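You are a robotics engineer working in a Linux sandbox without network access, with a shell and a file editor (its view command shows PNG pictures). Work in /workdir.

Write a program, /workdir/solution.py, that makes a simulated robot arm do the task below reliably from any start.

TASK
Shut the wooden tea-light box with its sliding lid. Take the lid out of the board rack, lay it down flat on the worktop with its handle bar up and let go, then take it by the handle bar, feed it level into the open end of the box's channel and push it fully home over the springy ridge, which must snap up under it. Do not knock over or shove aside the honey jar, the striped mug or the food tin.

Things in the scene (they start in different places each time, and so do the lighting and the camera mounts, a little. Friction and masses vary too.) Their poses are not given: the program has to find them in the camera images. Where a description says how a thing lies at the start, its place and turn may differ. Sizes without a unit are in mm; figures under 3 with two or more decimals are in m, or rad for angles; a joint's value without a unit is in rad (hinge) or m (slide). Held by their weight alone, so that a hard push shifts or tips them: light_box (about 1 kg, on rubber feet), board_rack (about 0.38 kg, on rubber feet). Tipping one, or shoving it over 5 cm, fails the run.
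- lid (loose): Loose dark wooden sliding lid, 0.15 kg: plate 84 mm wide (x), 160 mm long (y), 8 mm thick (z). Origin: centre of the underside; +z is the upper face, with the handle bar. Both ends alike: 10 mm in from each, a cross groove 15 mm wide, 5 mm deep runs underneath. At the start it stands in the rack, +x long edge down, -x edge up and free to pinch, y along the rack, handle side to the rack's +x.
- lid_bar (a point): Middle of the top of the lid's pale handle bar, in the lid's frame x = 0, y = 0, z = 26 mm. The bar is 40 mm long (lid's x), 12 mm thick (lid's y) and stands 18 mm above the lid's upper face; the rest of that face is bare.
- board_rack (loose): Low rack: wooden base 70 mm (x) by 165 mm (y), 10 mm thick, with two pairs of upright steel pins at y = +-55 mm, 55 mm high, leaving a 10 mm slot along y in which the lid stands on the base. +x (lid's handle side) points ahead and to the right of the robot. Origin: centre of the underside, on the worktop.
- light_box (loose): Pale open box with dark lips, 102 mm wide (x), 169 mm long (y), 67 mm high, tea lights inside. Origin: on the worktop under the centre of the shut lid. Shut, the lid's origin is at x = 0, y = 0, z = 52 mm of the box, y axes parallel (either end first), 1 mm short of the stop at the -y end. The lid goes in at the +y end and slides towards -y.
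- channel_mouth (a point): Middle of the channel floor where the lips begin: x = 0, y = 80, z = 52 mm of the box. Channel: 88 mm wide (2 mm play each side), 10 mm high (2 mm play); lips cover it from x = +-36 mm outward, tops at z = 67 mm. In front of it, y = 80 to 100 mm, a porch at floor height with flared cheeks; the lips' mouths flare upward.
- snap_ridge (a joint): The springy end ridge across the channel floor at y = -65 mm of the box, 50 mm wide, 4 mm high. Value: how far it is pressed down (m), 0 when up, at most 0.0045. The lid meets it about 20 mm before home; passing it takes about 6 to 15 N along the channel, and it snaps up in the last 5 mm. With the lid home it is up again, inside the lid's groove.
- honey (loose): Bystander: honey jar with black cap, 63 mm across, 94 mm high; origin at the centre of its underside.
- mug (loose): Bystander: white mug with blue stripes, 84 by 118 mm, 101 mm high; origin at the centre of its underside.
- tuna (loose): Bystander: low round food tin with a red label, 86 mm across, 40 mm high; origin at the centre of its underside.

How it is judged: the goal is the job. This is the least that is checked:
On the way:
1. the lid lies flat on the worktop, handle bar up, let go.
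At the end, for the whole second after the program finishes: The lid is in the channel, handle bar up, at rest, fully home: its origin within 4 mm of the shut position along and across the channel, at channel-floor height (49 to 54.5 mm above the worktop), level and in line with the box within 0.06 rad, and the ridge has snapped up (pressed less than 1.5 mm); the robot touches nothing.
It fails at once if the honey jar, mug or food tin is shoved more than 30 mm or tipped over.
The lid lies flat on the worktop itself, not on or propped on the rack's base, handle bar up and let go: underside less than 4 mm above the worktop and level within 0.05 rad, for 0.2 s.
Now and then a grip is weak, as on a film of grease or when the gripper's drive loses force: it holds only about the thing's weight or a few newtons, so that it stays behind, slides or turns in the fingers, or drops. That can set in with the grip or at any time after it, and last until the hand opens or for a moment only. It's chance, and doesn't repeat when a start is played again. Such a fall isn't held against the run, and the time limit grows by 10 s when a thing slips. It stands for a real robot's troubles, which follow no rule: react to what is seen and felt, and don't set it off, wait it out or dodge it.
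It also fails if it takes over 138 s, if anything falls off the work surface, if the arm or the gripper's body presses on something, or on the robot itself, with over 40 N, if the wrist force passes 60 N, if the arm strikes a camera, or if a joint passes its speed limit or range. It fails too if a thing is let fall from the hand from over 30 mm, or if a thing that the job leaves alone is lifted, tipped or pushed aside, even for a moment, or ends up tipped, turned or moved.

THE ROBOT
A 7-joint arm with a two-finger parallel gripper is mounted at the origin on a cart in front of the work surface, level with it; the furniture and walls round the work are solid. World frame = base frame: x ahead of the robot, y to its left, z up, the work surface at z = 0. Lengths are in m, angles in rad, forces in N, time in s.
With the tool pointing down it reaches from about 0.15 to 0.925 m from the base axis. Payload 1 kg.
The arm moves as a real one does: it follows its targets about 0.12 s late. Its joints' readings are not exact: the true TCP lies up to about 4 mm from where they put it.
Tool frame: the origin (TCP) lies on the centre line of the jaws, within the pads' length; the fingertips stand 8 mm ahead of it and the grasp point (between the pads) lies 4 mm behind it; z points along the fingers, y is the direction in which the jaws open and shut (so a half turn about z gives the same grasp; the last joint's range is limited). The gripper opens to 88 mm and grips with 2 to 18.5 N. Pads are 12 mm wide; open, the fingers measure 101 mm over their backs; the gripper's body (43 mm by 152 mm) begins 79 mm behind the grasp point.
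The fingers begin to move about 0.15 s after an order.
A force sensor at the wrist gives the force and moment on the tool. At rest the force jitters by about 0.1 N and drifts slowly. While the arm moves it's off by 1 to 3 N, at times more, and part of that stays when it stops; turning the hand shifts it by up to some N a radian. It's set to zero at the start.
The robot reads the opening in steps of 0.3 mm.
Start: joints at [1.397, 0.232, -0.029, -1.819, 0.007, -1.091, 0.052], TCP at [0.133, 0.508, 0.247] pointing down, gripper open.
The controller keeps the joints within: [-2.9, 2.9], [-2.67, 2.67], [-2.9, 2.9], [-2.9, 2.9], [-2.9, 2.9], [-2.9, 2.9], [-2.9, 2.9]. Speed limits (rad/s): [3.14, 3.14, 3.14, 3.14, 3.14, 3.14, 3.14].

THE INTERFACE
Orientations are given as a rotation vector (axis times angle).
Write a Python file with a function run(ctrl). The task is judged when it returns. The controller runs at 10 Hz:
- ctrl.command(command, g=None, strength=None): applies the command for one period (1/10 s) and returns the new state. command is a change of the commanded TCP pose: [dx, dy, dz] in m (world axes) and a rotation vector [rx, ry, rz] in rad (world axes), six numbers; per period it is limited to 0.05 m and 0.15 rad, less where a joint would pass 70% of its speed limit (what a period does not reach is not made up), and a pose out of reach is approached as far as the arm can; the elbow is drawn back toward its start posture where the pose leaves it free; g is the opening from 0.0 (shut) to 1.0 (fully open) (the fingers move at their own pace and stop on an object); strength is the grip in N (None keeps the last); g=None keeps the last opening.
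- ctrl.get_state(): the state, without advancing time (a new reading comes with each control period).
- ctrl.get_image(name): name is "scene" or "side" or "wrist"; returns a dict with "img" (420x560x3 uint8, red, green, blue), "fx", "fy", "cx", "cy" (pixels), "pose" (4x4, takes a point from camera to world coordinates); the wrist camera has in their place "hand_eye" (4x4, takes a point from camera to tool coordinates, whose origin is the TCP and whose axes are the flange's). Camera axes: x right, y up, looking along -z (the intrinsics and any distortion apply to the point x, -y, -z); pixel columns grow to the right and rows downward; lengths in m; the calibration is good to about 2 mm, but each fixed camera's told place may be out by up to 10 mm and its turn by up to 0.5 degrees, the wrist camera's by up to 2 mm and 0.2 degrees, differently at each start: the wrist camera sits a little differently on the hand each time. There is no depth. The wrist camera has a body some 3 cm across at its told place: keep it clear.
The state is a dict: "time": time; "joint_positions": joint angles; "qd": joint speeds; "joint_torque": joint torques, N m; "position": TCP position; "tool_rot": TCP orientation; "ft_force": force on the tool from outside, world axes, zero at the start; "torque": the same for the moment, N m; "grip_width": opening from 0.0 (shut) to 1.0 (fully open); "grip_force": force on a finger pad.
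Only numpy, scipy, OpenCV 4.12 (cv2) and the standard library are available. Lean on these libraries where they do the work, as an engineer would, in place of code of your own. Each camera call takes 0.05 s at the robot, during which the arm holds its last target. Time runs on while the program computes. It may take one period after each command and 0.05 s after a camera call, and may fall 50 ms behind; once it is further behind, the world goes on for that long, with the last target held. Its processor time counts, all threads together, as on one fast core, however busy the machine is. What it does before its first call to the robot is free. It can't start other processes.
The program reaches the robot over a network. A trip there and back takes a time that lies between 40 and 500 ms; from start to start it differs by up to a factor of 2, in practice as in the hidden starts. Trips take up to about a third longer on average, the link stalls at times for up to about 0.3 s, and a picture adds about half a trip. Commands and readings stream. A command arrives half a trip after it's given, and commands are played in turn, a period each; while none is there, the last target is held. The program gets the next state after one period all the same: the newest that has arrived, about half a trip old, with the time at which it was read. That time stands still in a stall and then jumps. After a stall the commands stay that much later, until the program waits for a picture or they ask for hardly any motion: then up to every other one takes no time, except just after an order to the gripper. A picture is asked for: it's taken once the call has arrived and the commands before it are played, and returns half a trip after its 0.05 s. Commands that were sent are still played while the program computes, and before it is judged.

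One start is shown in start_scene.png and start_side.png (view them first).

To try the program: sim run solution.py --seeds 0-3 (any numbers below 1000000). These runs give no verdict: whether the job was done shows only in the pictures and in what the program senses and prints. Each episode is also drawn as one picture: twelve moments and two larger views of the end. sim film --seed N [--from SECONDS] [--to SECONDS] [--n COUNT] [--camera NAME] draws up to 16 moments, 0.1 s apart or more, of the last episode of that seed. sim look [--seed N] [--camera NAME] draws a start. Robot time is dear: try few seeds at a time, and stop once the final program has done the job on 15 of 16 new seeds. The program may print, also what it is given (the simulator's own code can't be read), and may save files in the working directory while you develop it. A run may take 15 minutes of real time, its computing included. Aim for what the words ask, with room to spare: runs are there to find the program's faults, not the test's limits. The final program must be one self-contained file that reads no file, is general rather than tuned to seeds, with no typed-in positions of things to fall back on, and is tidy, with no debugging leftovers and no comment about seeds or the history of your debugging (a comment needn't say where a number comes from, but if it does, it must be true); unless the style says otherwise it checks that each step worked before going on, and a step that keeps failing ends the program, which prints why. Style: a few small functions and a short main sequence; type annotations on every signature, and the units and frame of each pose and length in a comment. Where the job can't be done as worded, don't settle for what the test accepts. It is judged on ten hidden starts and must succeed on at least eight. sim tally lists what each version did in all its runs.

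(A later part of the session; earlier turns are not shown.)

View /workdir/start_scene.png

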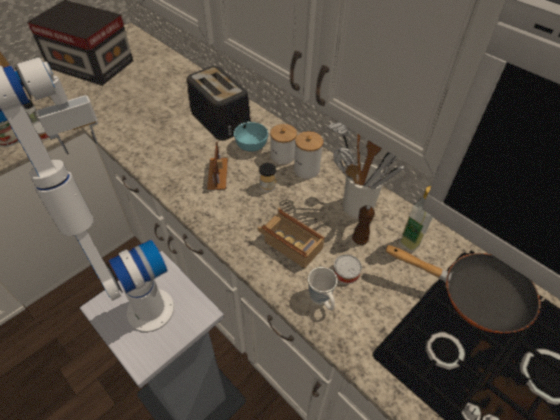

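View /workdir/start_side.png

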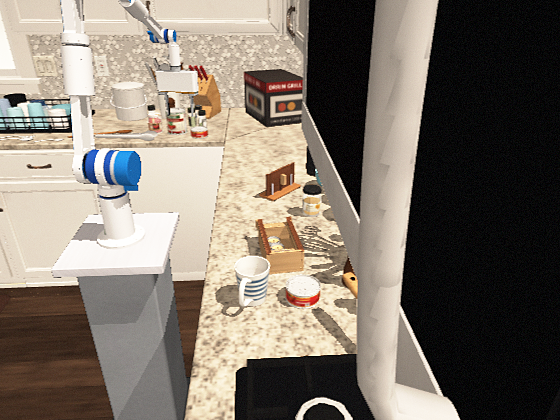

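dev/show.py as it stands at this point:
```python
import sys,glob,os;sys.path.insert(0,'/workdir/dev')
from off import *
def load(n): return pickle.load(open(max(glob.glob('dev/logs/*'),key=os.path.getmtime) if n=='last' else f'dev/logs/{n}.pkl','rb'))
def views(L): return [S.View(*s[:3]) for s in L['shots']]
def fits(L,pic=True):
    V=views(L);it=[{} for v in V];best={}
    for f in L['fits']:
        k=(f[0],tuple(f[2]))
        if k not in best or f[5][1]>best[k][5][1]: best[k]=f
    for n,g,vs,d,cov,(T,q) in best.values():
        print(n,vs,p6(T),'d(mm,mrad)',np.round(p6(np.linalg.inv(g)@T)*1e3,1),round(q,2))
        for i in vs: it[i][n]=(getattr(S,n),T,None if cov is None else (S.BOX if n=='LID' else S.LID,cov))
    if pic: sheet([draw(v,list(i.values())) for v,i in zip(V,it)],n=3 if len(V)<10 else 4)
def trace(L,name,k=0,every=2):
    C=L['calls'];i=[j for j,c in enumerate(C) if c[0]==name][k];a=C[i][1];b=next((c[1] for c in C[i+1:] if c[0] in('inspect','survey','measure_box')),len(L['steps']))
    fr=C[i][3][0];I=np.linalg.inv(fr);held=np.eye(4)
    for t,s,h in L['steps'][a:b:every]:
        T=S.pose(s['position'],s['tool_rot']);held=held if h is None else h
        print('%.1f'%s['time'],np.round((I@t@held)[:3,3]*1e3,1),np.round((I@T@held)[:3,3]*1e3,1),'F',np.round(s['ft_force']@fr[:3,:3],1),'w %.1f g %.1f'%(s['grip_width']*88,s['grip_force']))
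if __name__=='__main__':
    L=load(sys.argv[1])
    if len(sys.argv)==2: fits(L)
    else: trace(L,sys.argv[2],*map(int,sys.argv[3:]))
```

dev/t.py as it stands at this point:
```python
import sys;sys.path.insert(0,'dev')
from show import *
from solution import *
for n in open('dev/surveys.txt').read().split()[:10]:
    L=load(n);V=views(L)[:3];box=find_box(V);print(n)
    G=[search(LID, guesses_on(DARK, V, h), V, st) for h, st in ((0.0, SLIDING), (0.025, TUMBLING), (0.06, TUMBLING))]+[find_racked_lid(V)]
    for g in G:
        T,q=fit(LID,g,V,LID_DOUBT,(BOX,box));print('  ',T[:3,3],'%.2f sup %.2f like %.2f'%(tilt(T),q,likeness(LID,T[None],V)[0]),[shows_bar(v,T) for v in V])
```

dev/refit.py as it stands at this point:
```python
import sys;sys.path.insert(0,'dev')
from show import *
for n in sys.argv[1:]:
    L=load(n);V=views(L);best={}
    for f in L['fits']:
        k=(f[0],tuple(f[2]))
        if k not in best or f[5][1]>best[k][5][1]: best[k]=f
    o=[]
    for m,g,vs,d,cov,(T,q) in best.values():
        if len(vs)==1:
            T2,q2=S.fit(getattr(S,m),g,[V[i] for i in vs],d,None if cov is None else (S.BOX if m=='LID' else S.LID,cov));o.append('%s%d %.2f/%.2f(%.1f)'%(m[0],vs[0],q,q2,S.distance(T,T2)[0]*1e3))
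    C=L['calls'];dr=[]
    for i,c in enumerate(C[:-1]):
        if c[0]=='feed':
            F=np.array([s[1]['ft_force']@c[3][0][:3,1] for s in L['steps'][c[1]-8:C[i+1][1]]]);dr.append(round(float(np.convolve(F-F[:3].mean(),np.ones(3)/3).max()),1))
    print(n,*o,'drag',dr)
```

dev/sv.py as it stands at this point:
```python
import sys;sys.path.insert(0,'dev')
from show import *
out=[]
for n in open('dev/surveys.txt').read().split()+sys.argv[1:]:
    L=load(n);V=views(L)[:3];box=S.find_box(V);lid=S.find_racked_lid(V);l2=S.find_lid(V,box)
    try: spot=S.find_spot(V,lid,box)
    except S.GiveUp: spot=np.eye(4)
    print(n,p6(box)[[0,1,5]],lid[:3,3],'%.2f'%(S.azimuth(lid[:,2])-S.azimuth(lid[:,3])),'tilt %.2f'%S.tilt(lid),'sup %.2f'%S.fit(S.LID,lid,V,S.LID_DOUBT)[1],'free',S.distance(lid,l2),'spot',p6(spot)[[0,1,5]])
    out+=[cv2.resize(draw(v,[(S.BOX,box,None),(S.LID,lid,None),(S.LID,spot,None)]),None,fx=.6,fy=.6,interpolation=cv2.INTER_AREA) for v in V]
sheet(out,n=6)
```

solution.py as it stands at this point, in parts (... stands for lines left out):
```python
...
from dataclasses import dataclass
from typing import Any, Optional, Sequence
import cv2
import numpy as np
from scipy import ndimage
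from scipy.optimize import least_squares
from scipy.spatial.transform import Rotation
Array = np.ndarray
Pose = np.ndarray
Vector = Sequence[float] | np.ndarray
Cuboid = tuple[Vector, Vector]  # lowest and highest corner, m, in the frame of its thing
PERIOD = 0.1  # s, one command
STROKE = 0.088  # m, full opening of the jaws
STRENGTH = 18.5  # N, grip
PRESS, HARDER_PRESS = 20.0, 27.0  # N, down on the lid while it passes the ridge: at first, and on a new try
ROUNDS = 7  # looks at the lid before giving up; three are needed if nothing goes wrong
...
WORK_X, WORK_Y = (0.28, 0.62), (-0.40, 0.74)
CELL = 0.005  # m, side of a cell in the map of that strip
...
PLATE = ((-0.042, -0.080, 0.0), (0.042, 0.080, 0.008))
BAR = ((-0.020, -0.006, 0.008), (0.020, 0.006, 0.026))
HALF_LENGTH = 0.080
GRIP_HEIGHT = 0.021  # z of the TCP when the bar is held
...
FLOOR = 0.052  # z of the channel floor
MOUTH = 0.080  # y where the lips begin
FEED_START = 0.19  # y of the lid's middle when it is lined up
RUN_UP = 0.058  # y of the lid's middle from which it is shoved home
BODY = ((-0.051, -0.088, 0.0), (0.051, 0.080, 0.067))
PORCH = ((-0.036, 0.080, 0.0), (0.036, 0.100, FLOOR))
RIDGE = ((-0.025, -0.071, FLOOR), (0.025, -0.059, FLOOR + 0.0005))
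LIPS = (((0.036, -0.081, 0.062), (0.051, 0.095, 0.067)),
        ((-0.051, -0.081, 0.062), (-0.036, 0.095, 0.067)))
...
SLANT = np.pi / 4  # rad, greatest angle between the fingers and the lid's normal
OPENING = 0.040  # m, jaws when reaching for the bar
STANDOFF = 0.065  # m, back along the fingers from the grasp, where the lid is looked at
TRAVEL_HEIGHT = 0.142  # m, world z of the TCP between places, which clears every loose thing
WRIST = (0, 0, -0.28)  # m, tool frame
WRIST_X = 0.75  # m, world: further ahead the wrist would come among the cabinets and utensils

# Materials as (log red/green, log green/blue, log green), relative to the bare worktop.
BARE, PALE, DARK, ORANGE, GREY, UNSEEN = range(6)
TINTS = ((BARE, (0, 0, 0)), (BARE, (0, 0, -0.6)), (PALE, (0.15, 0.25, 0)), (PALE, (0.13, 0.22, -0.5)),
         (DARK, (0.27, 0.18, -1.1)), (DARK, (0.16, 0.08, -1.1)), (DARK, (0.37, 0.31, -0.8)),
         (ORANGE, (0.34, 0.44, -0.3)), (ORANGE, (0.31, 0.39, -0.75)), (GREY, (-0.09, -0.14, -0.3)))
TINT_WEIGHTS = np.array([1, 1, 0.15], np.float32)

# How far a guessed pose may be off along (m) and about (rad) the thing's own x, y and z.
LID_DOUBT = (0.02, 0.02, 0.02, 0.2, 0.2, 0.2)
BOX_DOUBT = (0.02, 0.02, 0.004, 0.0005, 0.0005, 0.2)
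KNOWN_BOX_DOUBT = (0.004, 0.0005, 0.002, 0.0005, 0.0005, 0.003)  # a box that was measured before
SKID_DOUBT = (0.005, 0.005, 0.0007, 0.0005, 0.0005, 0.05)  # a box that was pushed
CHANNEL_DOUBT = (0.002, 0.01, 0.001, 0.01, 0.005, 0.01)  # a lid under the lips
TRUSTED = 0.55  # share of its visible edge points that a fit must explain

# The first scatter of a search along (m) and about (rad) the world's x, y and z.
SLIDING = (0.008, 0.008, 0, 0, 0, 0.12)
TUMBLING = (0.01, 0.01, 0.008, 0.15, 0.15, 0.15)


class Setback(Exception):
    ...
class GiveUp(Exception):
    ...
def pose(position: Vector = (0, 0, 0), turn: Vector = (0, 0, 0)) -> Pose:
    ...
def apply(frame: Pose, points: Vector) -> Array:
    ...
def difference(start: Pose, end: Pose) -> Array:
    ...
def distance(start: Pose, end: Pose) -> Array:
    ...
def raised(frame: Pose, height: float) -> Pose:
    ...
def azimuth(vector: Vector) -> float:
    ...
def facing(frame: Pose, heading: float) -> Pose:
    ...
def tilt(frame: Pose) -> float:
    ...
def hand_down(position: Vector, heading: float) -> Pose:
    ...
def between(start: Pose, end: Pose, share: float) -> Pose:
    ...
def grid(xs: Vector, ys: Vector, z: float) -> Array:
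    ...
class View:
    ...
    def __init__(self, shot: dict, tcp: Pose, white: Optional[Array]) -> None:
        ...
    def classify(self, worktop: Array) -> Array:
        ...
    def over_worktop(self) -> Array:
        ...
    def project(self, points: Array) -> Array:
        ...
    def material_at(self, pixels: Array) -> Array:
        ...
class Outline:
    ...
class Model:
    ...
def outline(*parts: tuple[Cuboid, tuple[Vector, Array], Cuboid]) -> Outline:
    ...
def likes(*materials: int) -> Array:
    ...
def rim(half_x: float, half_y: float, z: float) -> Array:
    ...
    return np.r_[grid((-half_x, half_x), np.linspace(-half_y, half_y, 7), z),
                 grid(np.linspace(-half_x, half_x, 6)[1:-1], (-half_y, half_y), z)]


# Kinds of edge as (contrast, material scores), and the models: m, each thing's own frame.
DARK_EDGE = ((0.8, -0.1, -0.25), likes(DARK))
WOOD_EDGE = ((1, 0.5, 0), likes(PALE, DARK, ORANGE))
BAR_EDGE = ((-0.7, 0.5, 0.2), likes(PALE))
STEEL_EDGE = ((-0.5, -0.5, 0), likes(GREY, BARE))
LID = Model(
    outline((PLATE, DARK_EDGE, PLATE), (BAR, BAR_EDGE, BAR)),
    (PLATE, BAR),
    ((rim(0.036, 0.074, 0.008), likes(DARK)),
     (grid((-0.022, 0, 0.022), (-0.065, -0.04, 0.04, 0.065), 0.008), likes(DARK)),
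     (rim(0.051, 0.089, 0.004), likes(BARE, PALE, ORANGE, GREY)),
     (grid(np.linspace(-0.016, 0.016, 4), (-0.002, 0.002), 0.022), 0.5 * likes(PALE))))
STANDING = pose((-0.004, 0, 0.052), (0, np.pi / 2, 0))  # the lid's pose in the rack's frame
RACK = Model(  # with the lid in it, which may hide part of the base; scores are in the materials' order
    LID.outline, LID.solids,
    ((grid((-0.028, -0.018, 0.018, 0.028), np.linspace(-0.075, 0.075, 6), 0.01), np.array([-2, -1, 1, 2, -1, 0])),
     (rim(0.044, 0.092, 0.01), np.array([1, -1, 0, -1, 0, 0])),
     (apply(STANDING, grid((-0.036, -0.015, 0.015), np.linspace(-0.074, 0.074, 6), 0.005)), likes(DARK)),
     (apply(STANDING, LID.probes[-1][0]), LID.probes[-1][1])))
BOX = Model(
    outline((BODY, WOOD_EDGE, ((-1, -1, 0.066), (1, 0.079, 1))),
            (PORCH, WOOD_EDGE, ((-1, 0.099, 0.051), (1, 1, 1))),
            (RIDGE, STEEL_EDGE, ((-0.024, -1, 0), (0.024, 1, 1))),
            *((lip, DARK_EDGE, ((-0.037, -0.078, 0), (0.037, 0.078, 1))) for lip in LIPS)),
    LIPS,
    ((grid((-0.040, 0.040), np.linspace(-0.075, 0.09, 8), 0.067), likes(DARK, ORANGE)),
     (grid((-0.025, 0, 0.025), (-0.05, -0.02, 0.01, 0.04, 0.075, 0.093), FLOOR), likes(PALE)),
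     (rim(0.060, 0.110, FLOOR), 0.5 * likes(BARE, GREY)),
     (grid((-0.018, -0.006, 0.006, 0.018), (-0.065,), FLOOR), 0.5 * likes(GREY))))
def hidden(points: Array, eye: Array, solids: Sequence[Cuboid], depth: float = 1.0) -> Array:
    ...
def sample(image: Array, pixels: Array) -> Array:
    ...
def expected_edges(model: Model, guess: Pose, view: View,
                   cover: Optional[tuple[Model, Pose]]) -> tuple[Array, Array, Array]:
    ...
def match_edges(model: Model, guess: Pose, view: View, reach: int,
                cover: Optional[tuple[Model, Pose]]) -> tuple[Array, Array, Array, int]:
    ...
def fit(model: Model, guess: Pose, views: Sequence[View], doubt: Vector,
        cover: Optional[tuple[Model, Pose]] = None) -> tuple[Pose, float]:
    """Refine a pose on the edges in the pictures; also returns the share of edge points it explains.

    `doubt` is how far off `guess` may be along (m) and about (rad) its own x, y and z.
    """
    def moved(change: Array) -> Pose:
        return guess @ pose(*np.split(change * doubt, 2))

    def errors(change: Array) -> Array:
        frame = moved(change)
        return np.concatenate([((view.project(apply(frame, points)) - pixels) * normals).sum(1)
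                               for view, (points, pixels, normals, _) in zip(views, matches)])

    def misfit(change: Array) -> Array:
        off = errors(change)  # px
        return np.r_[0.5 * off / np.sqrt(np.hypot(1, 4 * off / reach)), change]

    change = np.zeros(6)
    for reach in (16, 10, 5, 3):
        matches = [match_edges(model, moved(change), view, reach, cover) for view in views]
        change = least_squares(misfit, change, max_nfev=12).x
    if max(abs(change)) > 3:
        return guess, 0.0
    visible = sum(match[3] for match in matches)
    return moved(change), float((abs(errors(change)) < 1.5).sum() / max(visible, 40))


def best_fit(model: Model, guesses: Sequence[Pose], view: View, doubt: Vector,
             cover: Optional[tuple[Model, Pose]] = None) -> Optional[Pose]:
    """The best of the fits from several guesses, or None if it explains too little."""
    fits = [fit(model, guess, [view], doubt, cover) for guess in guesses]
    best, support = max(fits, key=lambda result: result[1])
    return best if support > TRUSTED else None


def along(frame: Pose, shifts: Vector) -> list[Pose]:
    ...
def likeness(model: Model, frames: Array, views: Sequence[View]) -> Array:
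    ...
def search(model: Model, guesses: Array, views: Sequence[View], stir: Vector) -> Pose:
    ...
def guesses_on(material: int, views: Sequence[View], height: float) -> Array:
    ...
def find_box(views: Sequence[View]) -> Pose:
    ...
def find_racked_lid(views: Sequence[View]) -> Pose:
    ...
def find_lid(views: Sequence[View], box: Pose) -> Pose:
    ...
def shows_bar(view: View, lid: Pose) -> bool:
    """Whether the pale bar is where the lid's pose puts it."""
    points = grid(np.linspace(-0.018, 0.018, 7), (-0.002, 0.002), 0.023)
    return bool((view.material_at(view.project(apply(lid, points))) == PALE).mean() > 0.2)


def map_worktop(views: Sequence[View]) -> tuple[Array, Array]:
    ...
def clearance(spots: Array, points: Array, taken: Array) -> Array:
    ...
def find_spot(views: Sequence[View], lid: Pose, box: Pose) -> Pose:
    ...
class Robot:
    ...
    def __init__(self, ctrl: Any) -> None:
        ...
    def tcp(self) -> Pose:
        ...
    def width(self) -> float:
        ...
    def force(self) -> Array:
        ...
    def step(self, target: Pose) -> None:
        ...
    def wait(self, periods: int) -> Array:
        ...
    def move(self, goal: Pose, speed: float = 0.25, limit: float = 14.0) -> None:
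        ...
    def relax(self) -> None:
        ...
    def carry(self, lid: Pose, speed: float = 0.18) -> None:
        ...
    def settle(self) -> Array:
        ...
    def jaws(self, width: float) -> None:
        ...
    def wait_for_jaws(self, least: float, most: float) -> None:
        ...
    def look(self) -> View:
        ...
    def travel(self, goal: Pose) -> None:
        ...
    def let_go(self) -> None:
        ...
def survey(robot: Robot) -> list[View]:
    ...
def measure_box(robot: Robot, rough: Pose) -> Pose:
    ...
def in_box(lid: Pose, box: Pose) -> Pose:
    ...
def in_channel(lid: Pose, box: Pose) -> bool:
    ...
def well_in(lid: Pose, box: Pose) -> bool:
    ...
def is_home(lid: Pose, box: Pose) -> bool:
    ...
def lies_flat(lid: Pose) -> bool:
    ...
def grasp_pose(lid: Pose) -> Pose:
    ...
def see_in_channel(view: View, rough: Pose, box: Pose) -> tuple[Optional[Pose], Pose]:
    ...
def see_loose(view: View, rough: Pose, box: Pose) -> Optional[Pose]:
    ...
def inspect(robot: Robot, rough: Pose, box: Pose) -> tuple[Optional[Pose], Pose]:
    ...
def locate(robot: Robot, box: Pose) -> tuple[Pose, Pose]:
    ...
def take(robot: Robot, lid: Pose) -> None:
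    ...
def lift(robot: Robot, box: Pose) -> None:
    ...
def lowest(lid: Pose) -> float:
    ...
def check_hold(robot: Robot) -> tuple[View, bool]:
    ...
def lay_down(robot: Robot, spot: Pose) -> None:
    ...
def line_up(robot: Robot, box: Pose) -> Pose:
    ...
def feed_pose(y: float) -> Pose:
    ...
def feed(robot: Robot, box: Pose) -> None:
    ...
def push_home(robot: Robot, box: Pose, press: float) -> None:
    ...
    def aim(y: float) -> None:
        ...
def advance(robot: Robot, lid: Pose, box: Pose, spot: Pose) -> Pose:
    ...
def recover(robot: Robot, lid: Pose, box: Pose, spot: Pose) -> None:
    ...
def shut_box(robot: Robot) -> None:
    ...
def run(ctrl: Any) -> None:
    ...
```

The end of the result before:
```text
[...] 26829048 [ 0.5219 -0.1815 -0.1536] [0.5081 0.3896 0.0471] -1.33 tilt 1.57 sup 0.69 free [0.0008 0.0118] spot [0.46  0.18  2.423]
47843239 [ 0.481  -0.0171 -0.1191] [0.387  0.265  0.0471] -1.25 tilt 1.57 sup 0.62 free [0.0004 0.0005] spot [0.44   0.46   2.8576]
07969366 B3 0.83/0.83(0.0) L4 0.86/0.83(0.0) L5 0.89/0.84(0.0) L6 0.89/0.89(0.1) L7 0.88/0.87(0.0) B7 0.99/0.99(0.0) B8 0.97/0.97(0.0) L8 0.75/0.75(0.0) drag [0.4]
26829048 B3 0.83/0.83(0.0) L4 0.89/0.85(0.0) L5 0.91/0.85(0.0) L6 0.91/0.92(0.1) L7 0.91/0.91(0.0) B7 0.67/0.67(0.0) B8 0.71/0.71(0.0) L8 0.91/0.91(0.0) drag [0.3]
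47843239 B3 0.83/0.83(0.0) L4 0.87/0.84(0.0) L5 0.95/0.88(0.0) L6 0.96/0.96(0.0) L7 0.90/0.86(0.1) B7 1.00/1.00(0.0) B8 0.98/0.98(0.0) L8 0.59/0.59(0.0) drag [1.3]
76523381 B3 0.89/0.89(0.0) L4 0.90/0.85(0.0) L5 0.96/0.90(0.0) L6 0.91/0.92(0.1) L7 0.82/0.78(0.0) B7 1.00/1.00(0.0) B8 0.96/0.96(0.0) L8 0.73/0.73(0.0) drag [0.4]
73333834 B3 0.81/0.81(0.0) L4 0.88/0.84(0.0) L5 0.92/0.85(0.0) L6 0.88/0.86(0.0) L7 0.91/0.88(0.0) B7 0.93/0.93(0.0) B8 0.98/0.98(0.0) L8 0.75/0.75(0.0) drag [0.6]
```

```bash
cd /workdir; sed -i 's/    fits = \[fit(model, guess, \[view\], doubt, cover) for guess in guesses\]/    frames, supports = zip(*(fit(model, guess, [view], doubt, cover) for guess in guesses))/; /best, support = max(fits, key=lambda/d; s/    return best if support > TRUSTED else None/    return frames[np.argmax(supports)] if max(supports) > TRUSTED else None/' solution.py
cat > dev/t.py <<'E'
import sys;sys.path.insert(0,'dev')
from show import *
out=[]
for n,m,i in(('47843239','LID',8),('26829048','BOX',7),('26829048','BOX',8)):
    L=load(n);V=views(L);f=max([f for f in L['fits'] if f[0]==m and f[2]==[i]],key=lambda f:f[5][1])
    for lab in(0,1): out.append(cv2.resize(draw(V[i],[(getattr(S,m),f[5][0],(S.BOX if m=='LID' else S.LID,f[4]))],lab)[100:360,80:560],None,fx=2,fy=2,interpolation=cv2.INTER_NEAREST))
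sheet(out,n=2)
E
python3 dev/t.py
```

View /workdir/dev/m.png

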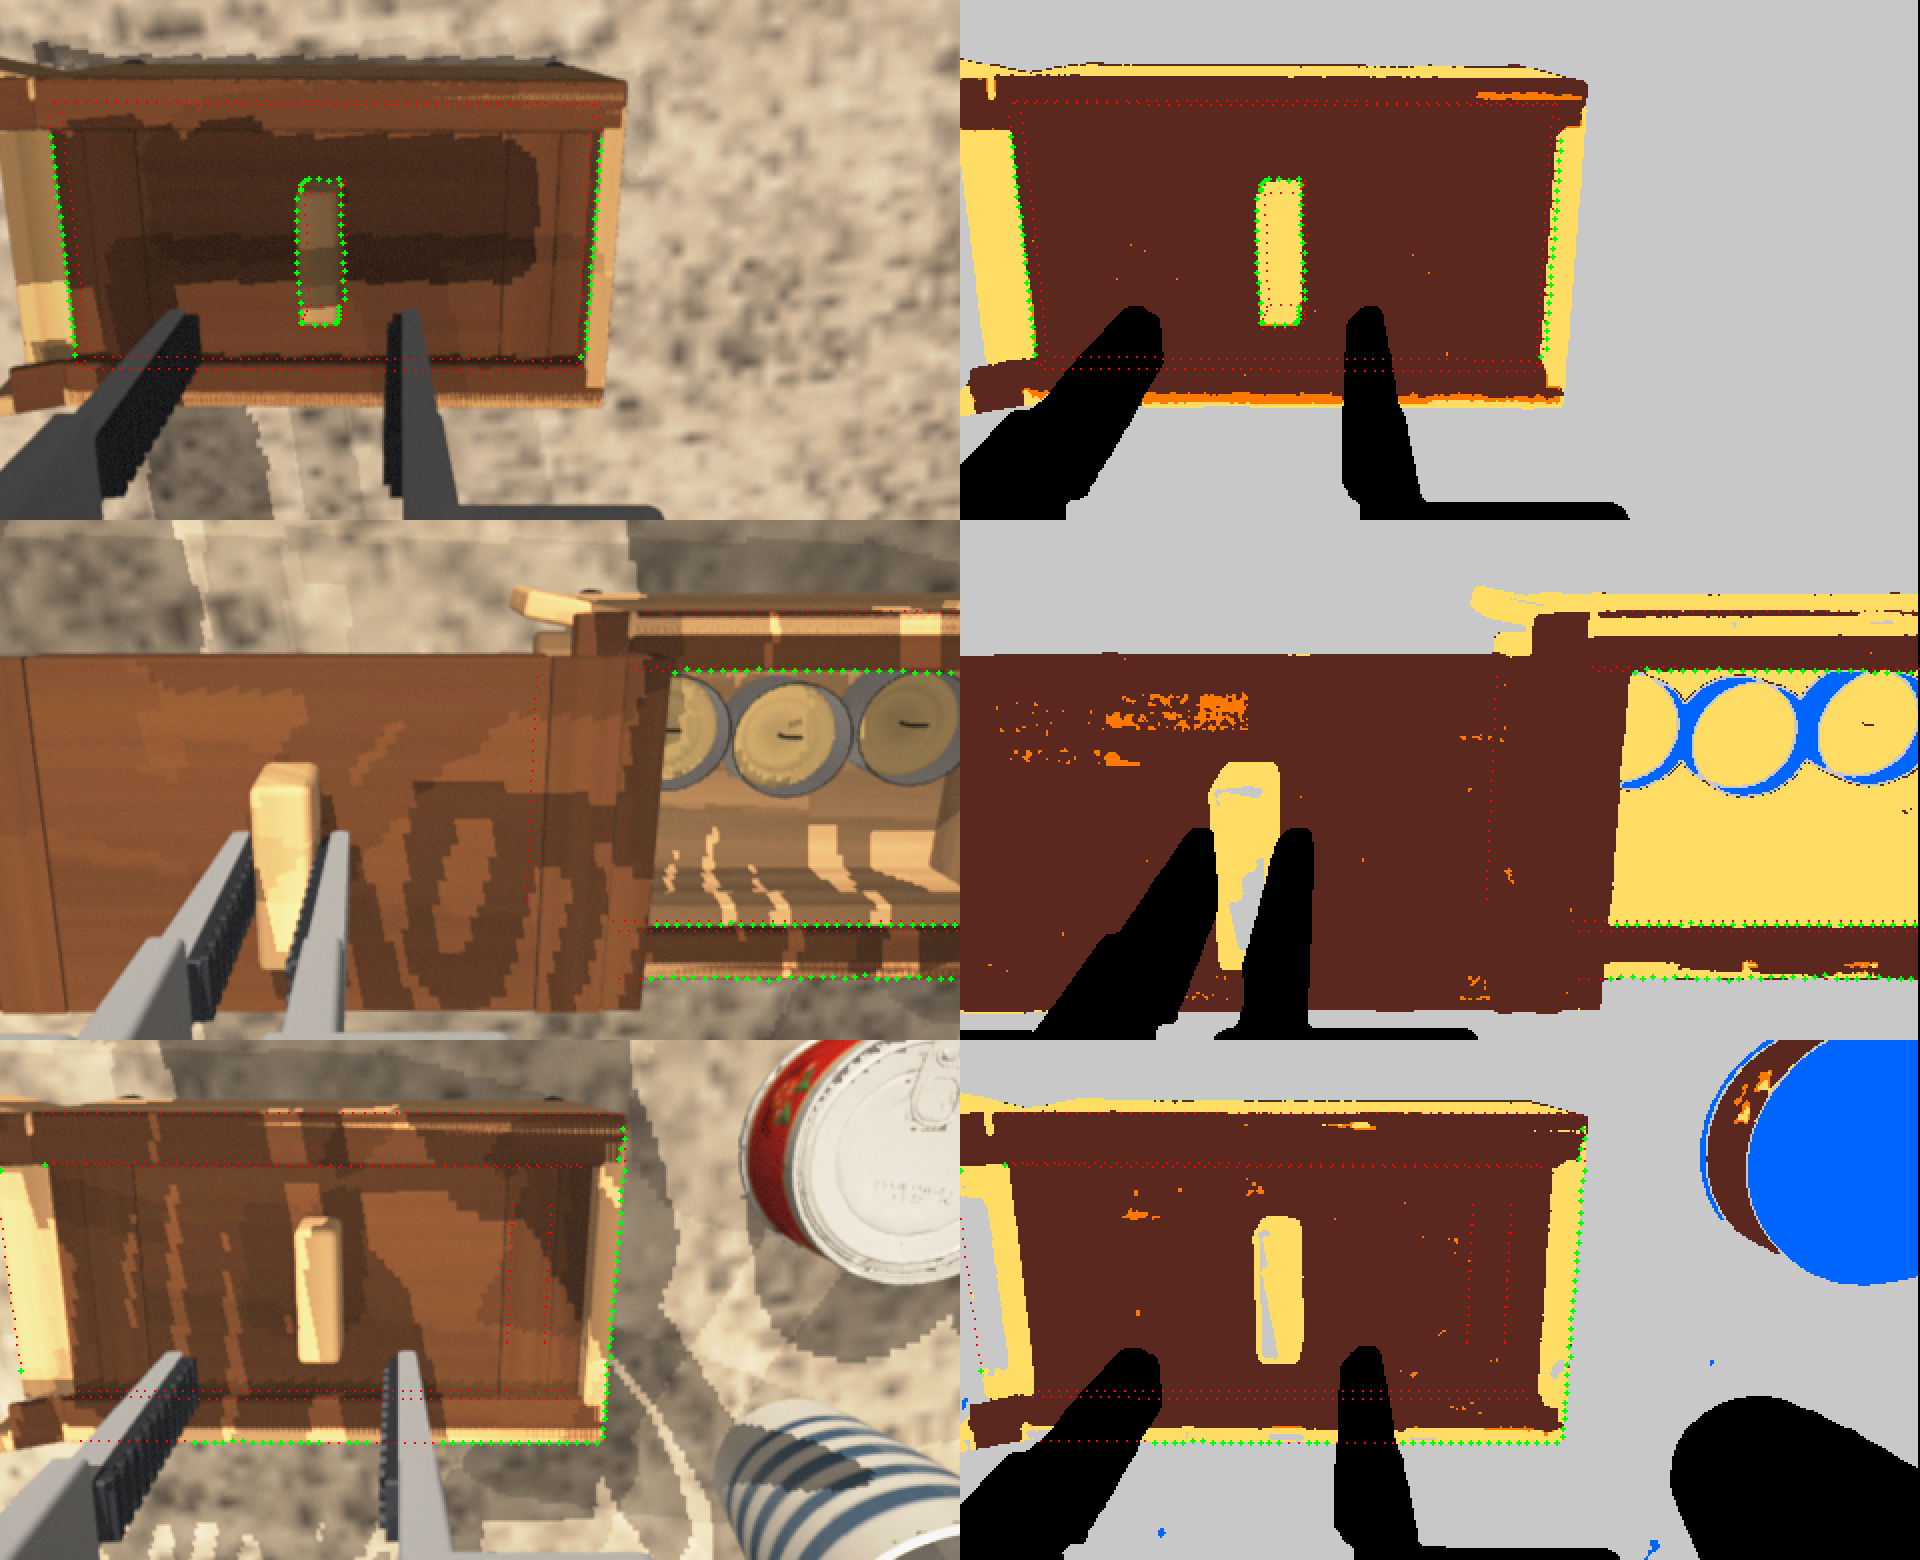

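```bash
cd /workdir; python3 - <<'E'
import sys;sys.path.insert(0,'dev')
from show import *
V=views(load('26829048'));print(V[8].tint[230,95],V[8].rgb[230,95],V[8].tint[240,233],V[7].tint[290,226],V[7].rgb[290,226])
s=open('solution.py').read()
def rep(a,b):
    global s
    assert s.count(a)==1,a
    s=s.replace(a,b)
i=s.index('TINTS = (');j=s.index('TINT_WEIGHTS =')
s=s[:i]+'''TINTS = ((BARE, (0, 0, 0)), (BARE, (0, 0, -0.6)),
         (PALE, (0.15, 0.25, 0)), (PALE, (0.13, 0.22, -0.5)), (PALE, (-0.04, 0.2, 0.4)),
         (DARK, (0.27, 0.18, -1.1)), (DARK, (0.16, 0.08, -1.1)), (DARK, (0.37, 0.31, -0.8)),
         (ORANGE, (0.34, 0.44, -0.3)), (ORANGE, (0.31, 0.39, -0.75)),
         (GREY, (-0.09, -0.14, -0.3)))
'''+s[j:]
rep("BAR_EDGE = ((-0.7, 0.5, 0.2), likes(PALE))","BAR_EDGE = ((-0.7, 0.5, 0.2), likes(PALE, BARE))")
rep('''    return bool((view.material_at(view.project(apply(lid, points))) == PALE).mean() > 0.2)''','''    return bool(np.isin(view.material_at(view.project(apply(lid, points))), (PALE, BARE)).mean() > 0.25)''')
rep("abs(errors(change)) < 1.5","abs(errors(change)) < 2")
rep("TRUSTED = 0.55","TRUSTED = 0.5")
rep("(0.004, 0.0005, 0.002, 0.0005, 0.0005, 0.003)","(0.005, 0.0005, 0.002, 0.0005, 0.0005, 0.012)")
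open('solution.py','w').write(s)
E
python3 dev/refit.py 07969366 26829048 47843239 76523381 73333834; python3 dev/sv.py 07969366 26829048 47843239 | cut -c1-200
cat > dev/f1.py <<'E'
# lid stays behind in the rack; then a weak drive in the push
_lift,_push=lift,push_home;_n={'l':0,'p':0}
def lift(robot,box):
    _n['l']+=1
    if _n['l']==1:
        robot.ctrl.command(np.zeros(6),g=.016/STROKE);robot.wait(4);robot.move(raised(robot.target,.035),.12);robot.jaws(0)
    _lift(robot,box)
def push_home(robot,box,press):
    _n['p']+=1
    if _n['p']==1: robot.ctrl.command(np.zeros(6),strength=2)
    _push(robot,box,press)
E
cat > dev/f2.py <<'E'
# lid lost with its front end on the porch
_feed=feed;_n={'f':0}
def feed(robot,box):
    _n['f']+=1
    if _n['f']==1:
        robot.carry(box@pose((0.002,.088,FLOOR+.001),(-.12,0,0.02))@pose((0,.08,0)),.03);robot.settle()
        robot.ctrl.command(np.zeros(6),g=.03/STROKE);robot.wait(5);robot.move(raised(robot.target,.015));robot.jaws(0);robot.wait(20)
    _feed(robot,box)
E
python3 dev/mk.py dev/f1.py; sim run dev/w.py --seeds 4 | cut -c1-600; python3 dev/show.py last push_home 0 3;python3 dev/mk.py dev/f2.py; sim run dev/w.py --seeds 5 | cut -c1-600; python3 dev/show.py last
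```

View /workdir/dev/m.png

```text
[-0.0796  0.1904  0.3196] [247. 236. 158.] [-0.0866  0.1682  0.3267] [-0.0834  0.1754  0.4121] [247. 236. 162.]
07969366 B3 0.83/0.89(0.0) L4 0.86/0.87(0.0) L5 0.89/0.89(0.0) L6 0.89/0.91(0.1) L7 0.88/0.89(0.0) B7 0.99/1.00(0.0) B8 0.97/0.99(0.0) L8 0.75/0.82(0.0) drag [0.4]
26829048 B3 0.83/0.84(0.0) L4 0.89/0.87(0.0) L5 0.91/0.91(0.1) L6 0.91/0.96(0.1) L7 0.91/0.92(0.0) B7 0.67/0.84(0.0) B8 0.71/0.77(0.1) L8 0.91/0.98(0.0) drag [0.3]
47843239 B3 0.83/0.86(0.0) L4 0.87/0.87(0.0) L5 0.95/0.91(0.0) L6 0.96/0.98(0.0) L7 0.90/0.91(0.1) B7 1.00/1.00(0.0) B8 0.98/0.99(0.0) L8 0.59/0.80(0.0) drag [1.3]
76523381 B3 0.89/0.89(0.0) L4 0.90/0.85(0.0) L5 0.96/0.92(0.0) L6 0.91/0.93(0.1) L7 0.82/0.88(0.0) B7 1.00/1.00(0.0) B8 0.96/0.99(0.0) L8 0.73/0.92(0.0) drag [0.4]
73333834 B3 0.81/0.83(0.0) L4 0.88/0.84(0.0) L5 0.92/0.90(0.0) L6 0.88/0.91(0.0) L7 0.91/0.93(0.0) B7 0.93/1.00(0.0) B8 0.98/1.00(0.0) L8 0.75/0.82(0.0) drag [0.6]
24822602 [ 0.4505 -0.266  -0.0028] [0.4604 0.3998 0.0518] -1.62 tilt 1.57 sup 0.63 free [0.0045 0.0607] spot [0.46 0.   1.55]
42138630 [ 0.4802 -0.0163 -0.1111] [0.3874 0.2683 0.0477] -1.26 tilt 1.57 sup 0.74 free [0.0002 0.006 ] spot [0.44   0.46   2.8576]
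65184589 [ 0.5193 -0.1087  0.0615] [0.4036 0.2896 0.0509] -1.77 tilt 1.58 sup 0.56 free [0.0001 0.0029] spot [0.44   0.04   2.1407]
85468613 [ 0.4493 -0.0519 -0.1626] [0.3891 0.3934 0.0475] -1.58 tilt 1.57 sup 0.66 free [0.0004 0.0004] spot [0.46   0.14   1.8454]
04081770 [ 0.4728 -0.2218 -0.0251] [0.374  0.3522 0.0492] -1.49 tilt 1.58 sup 0.52 free [0.0013 0.0336] spot [0.46   0.02   1.5935]
22481097 [ 0.5053 -0.1617 -0.1615] [0.5011 0.2925 0.0524] -1.94 tilt 1.57 sup 0.67 free [0.     0.0007] spot [0.46   0.06   2.1797]
40310679 [ 0.411  -0.2307 -0.0255] [0.3656 0.4214 0.0522] -1.98 tilt 1.58 sup 0.84 free [0.0001 0.0009] spot [0.4    0.06   1.6989]
61099244 [ 0.5221 -0.1809 -0.1662] [0.5083 0.3922 0.0482] -1.35 tilt 1.57 sup 0.80 free [0.0004 0.0046] spot [0.46  0.18  2.423]
82718396 [ 0.5419 -0.0611  0.0013] [0.3826 0.438  0.0515] -1.65 tilt 1.54 sup 0.65 free [0.0006 0.0214] spot [0.46  0.18  1.923]
99175348 [ 0.4223 -0.2208  0.0367] [0.3897 0.2249 0.0499] -1.81 tilt 1.57 sup 0.73 free [0.0001 0.005 ] spot [ 0.42   -0.02    1.5024]
07969366 [ 0.5416 -0.061   0.0192] [0.3869 0.439  0.0513] -1.65 tilt 1.56 sup 0.80 free [0.0006 0.0242] spot [0.46  0.18  1.923]
26829048 [ 0.5219 -0.1815 -0.1536] [0.5081 0.3896 0.0471] -1.33 tilt 1.57 sup 0.73 free [0.0009 0.0119] spot [0.46  0.18  2.423]
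47843239 [ 0.481  -0.0171 -0.1191] [0.387  0.265  0.0471] -1.25 tilt 1.57 sup 0.73 free [0.0004 0.0005] spot [0.44   0.46   2.8576]
seed 4: ran (86.28 s, 1.38 s of it while the program computed)
  peaks (forces smoothed over 0.04 s; joint_speed as a share of its limit): {'wrist_N': 21.24, 'joint_speed': 0.51}
  printed:
    log 82375842
      lid [479.9 287.4  51.9] tilt 1.573 in box [ -62.5  511.6   53.2 1853.9 -614.7 1847.7] box [ 458.7 -227.6   -1.3]
    Setback: the lid slipped out of the jaws
      lid [480.5 288.1  51.9] tilt 1.576 in box [ -62.   512.5   53.2 1860.5 -609.9 1848.4] box [ 458.7 -227.6   -1.3]
      lid [458.1  39.1  -1.7] tilt 0.009 in box [ -43.8  263.1   -0.3    7.8    4.8 -846.2] box [ 458.7 -227.6   -1.3]
      lid [ 458.5 -226.7   50.6] tilt 0.005 in box [-0.5  1.2 51.6  4.6 -0.2  0.4] box [ 458.8 -227.9   -1. ]
    The lid is home.
    survey@0 measure_box@12 inspect@16 take@23 lift@26 lay_down@28 !Setback('the lid slipped out of the jaws')@28 recover@28 inspect@29 take@32 lift@35 lay_down@36 inspect@50 take@58 lift@62 line_up@63 feed@68 push_home@74 inspect@83
seed 4 drawn, picture: /workdir/pics/film_26_4.png
1 run
74.3 [-0.  69.5 50.3] [-0.  84.4 53. ] F [-0.2  1.1 -2.6] w 11.6 g 18.5
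74.6 [-0.  68.  49.6] [-0.  75.4 53. ] F [-0.1  1.1 -2.7] w 11.6 g 18.5
74.8 [-0.1 66.5 48.9] [ 0.2 70.6 53.2] F [-0.1  0.8 -2. ] w 12.0 g 2.0
75.2 [-0.2 65.  48.2] [ 1.  67.8 51. ] F [-0.4  1.9  3.6] w 12.0 g 2.0
75.5 [-0.6 63.5 47.7] [ 1.3 67.  49.8] F [0.1 2.3 3.8] w 12.0 g 2.0
75.8 [-0.7 62.  47.2] [ 0.3 65.4 48.6] F [0.5 2.  3.6] w 12.0 g 2.0
76.1 [-0.7 60.5 46.8] [-0.3 64.3 48. ] F [0.5 2.  4.3] w 12.0 g 2.2
76.5 [-0.6 59.  46.3] [-0.4 62.8 47.9] F [-0.3  2.9  7.8] w 12.0 g 3.9
76.7 [-0.5 58.  46. ] [-0.3 61.8 47.8] F [-0.3  3.9 10.8] w 12.0 g 5.5
77.0 [-0.6 58.  45.7] [-0.1 60.6 47.8] F [-1.   4.5 12.9] w 12.0 g 6.6
77.3 [-0.8 58.  45.6] [ 0.4 59.3 47.8] F [-1.3  4.7 14.9] w 12.0 g 7.4
77.6 [-1.1 58.  45.5] [ 0.4 59.1 47.7] F [-1.7  4.5 15.9] w 12.0 g 7.8
77.9 [-1.5 58.  45.4] [ 0.6 59.  47.7] F [-2.2  4.5 16.1] w 12.0 g 8.1
78.1 [-2.  58.  45.3] [ 0.7 58.8 47.7] F [-2.2  4.5 16.5] w 12.0 g 8.3
78.4 [-2.3 45.  45.3] [ 0.7 58.8 47.7] F [-2.4  4.8 17.5] w 12.0 g 8.7
78.8 [-2.3 -2.  45.3] [ 0.7 58.8 47.6] F [-2.4  5.  20.5] w 12.0 g 10.2
79.1 [-2.3 -3.5 45.3] [ 1.  43.2 47.7] F [-0.   6.1 16. ] w 12.0 g 9.5
79.3 [-2.3 -5.  45.3] [ 2.3  5.2 48.2] F [ 0.1  4.7 17.4] w 12.0 g 11.6
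79.7 [-2.3 -5.  45.3] [ 1.  -1.6 47.7] F [ 0.4  6.1 15.7] w 12.0 g 8.7
80.0 [-2.3 -5.  45.3] [ 1.  -1.7 47.7] F [-0.1  7.4 16.9] w 12.0 g 9.4
80.3 [-1.2 -3.8 46.3] [ 1.  -1.7 47.7] F [-0.5  7.6 18.5] w 12.0 g 9.8
80.6 [ 1.  -1.6 48.2] [ 1.  -1.7 47.7] F [-0.9  7.7 19.4] w 12.0 g 10.2
80.9 [ 1.  -1.6 48.2] [ 1.  -1.6 47.8] F [-1.2  4.6 14.4] w 12.0 g 9.0
81.3 [ 1.  -1.6 48.2] [ 1.  -1.6 47.8] F [-0.5  2.9  9.6] w 12.0 g 8.0
81.6 [ 1.  -1.6 48.2] [ 0.5 -5.1 48. ] F [ 0.6 -4.6  5.8] w 34.3 g 2.9
81.9 [ 1.  -1.6 48.2] [ 0.3 -6.1 48. ] F [ 0.8 -4.5  5.9] w 39.9 g 3.0
82.2 [ 0.8 -1.6 64.5] [ 0.3 -6.1 48. ] F [ 0.9 -4.1  6.2] w 39.9 g 3.1
82.5 [  0.3  -1.6 108.9] [ 0.3 -6.1 48. ] F [ 1.1 -3.8  4.6] w 39.9 g 2.4
seed 5: ran (121.64 s, 1.88 s of it while the program computed)
  peaks (forces smoothed over 0.04 s; joint_speed as a share of its limit): {'wrist_N': 21.15, 'joint_speed': 0.6}
  printed:
    log 71714453
      lid [456.4 268.8  53.4] tilt 1.582 in box [ -49.6  306.2   53.9 1637.3 -873.6 1613.9] box [474.5 -40.9  -0.5]
      lid [399.9 377.3  -1.2] tilt 0.005 in box [-116.9  408.4   -0.7    2.1    4.7 -739.8] box [474.5 -40.9  -0.5]
    Setback: the lid slipped out of the jaws
      lid [488.7 122.5  26.8] tilt 0.344 in box [  -2.6  164.    27.3 -344.2   -7.9   15.7] box [474.5 -40.9  -0.5]
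      lid [400.4 375.1  -1.3] tilt 0.004 in box [-116.2  406.2   -0.7    3.7    0.9 -728.9] box [474.5 -40.9  -0.5]
      lid [475.2 -43.2  53.5] tilt 0.003 in box [ 0.3 -1.8 53.9 -2.9  0.  -0.5] box [475.  -41.4  -0.4]
    The lid is home.
    survey@0 measure_box@12 inspect@16 take@22 lift@25 lay_down@26 inspect@39 take@47 lift@51 line_up@52 feed@57 !Setback('the lid slipped out of the jaws')@61 recover@61 inspect@63 take@69 lift@72 lay_down@73 inspect@87 take@95 lift@99 line_up@100 feed@105 push_home@111 inspect@118
seed 5 drawn, picture: /workdir/pics/film_27_5.png
1 run
BOX [0, 1, 2] [ 0.4759 -0.0403 -0.0013 -0.      0.     -0.1049] d(mm,mrad) [ 3.   1.9 -1.3 -0.   0.  -5. ] 0.59
BOX [3] [ 0.4745 -0.0409 -0.0005 -0.      0.     -0.1021] d(mm,mrad) [-1.3 -0.8  0.7  0.   0.   2.8] 0.89
LID [0, 1, 2] [ 0.455   0.2628  0.0485  0.8515  1.399  -0.8528] d(mm,mrad) [ 3.5 -0.8 -1.8 27.6  0.9 -1.5] 0.71
LID [4] [ 0.4564  0.2688  0.0534  0.849   1.4126 -0.8475] d(mm,mrad) [-4.9  3.9 -4.6 -6.9 10.4 -4.3] 0.84
LID [5] [ 0.4007  0.3809  0.0404 -0.0016  0.0048  2.3136] d(mm,mrad) [ 0.1 -1.2  0.4  2.9  2.7  3.7] 0.9
LID [6] [ 0.3999  0.3773 -0.0012  0.0057 -0.0028  2.2997] d(mm,mrad) [-1.3  2.6  1.9  1.2 -6.2 -9.7] 0.92
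LID [7] [ 0.4903  0.1166  0.0892  0.0065 -0.0023 -0.1039] d(mm,mrad) [   5.2   -1.6    0.6    7.1 -252.5   -1.1] 0.89
BOX [7] [ 0.4721 -0.0406  0.0001 -0.      0.     -0.1013] d(mm,mrad) [-2.4 -0.   0.6  0.   0.   0.8] 1.0
LID [8] [ 0.4893  0.123   0.0264 -0.3485  0.0103 -0.0819] d(mm,mrad) [ -4.5  10.7 -20.7 108.2 -32.4 -18.6] 0.98
LID [9] [ 0.4887  0.1225  0.0268 -0.3443  0.0097 -0.0854] d(mm,mrad) [-0.6 -0.6  0.2  4.2  0.2 -3.5] 0.93
LID [10] [ 0.4009  0.3817  0.0398  0.0003 -0.0035  2.3086] d(mm,mrad) [ -4.6  -1.8   0.3  -2.6 248.7  -0.9] 0.99
LID [11] [ 0.4004  0.3751 -0.0013  0.0009 -0.0046  2.3106] d(mm,mrad) [-3.7  4.5  0.1  0.2 -2.3  1.1] 0.92
LID [12] [ 0.4904  0.1165  0.0893  0.0044 -0.0005 -0.1038] d(mm,mrad) [ 0.2 -1.7  0.   4.6 -0.9 -1.7] 0.91
BOX [12] [ 0.4721 -0.0406  0.0001 -0.      0.     -0.1016] d(mm,mrad) [-2.5 -0.   0.6  0.   0.   0.6] 0.94
BOX [13] [ 0.475  -0.0414 -0.0004 -0.      0.     -0.1005] d(mm,mrad) [ 3.1  7.6 -0.5 -0.   0.   1. ] 0.89
LID [13] [ 0.4752 -0.0432  0.0535 -0.003   0.0002 -0.101 ] d(mm,mrad) [  0.3 -12.4   1.9  -2.9   0.   -0.5] 0.77
```

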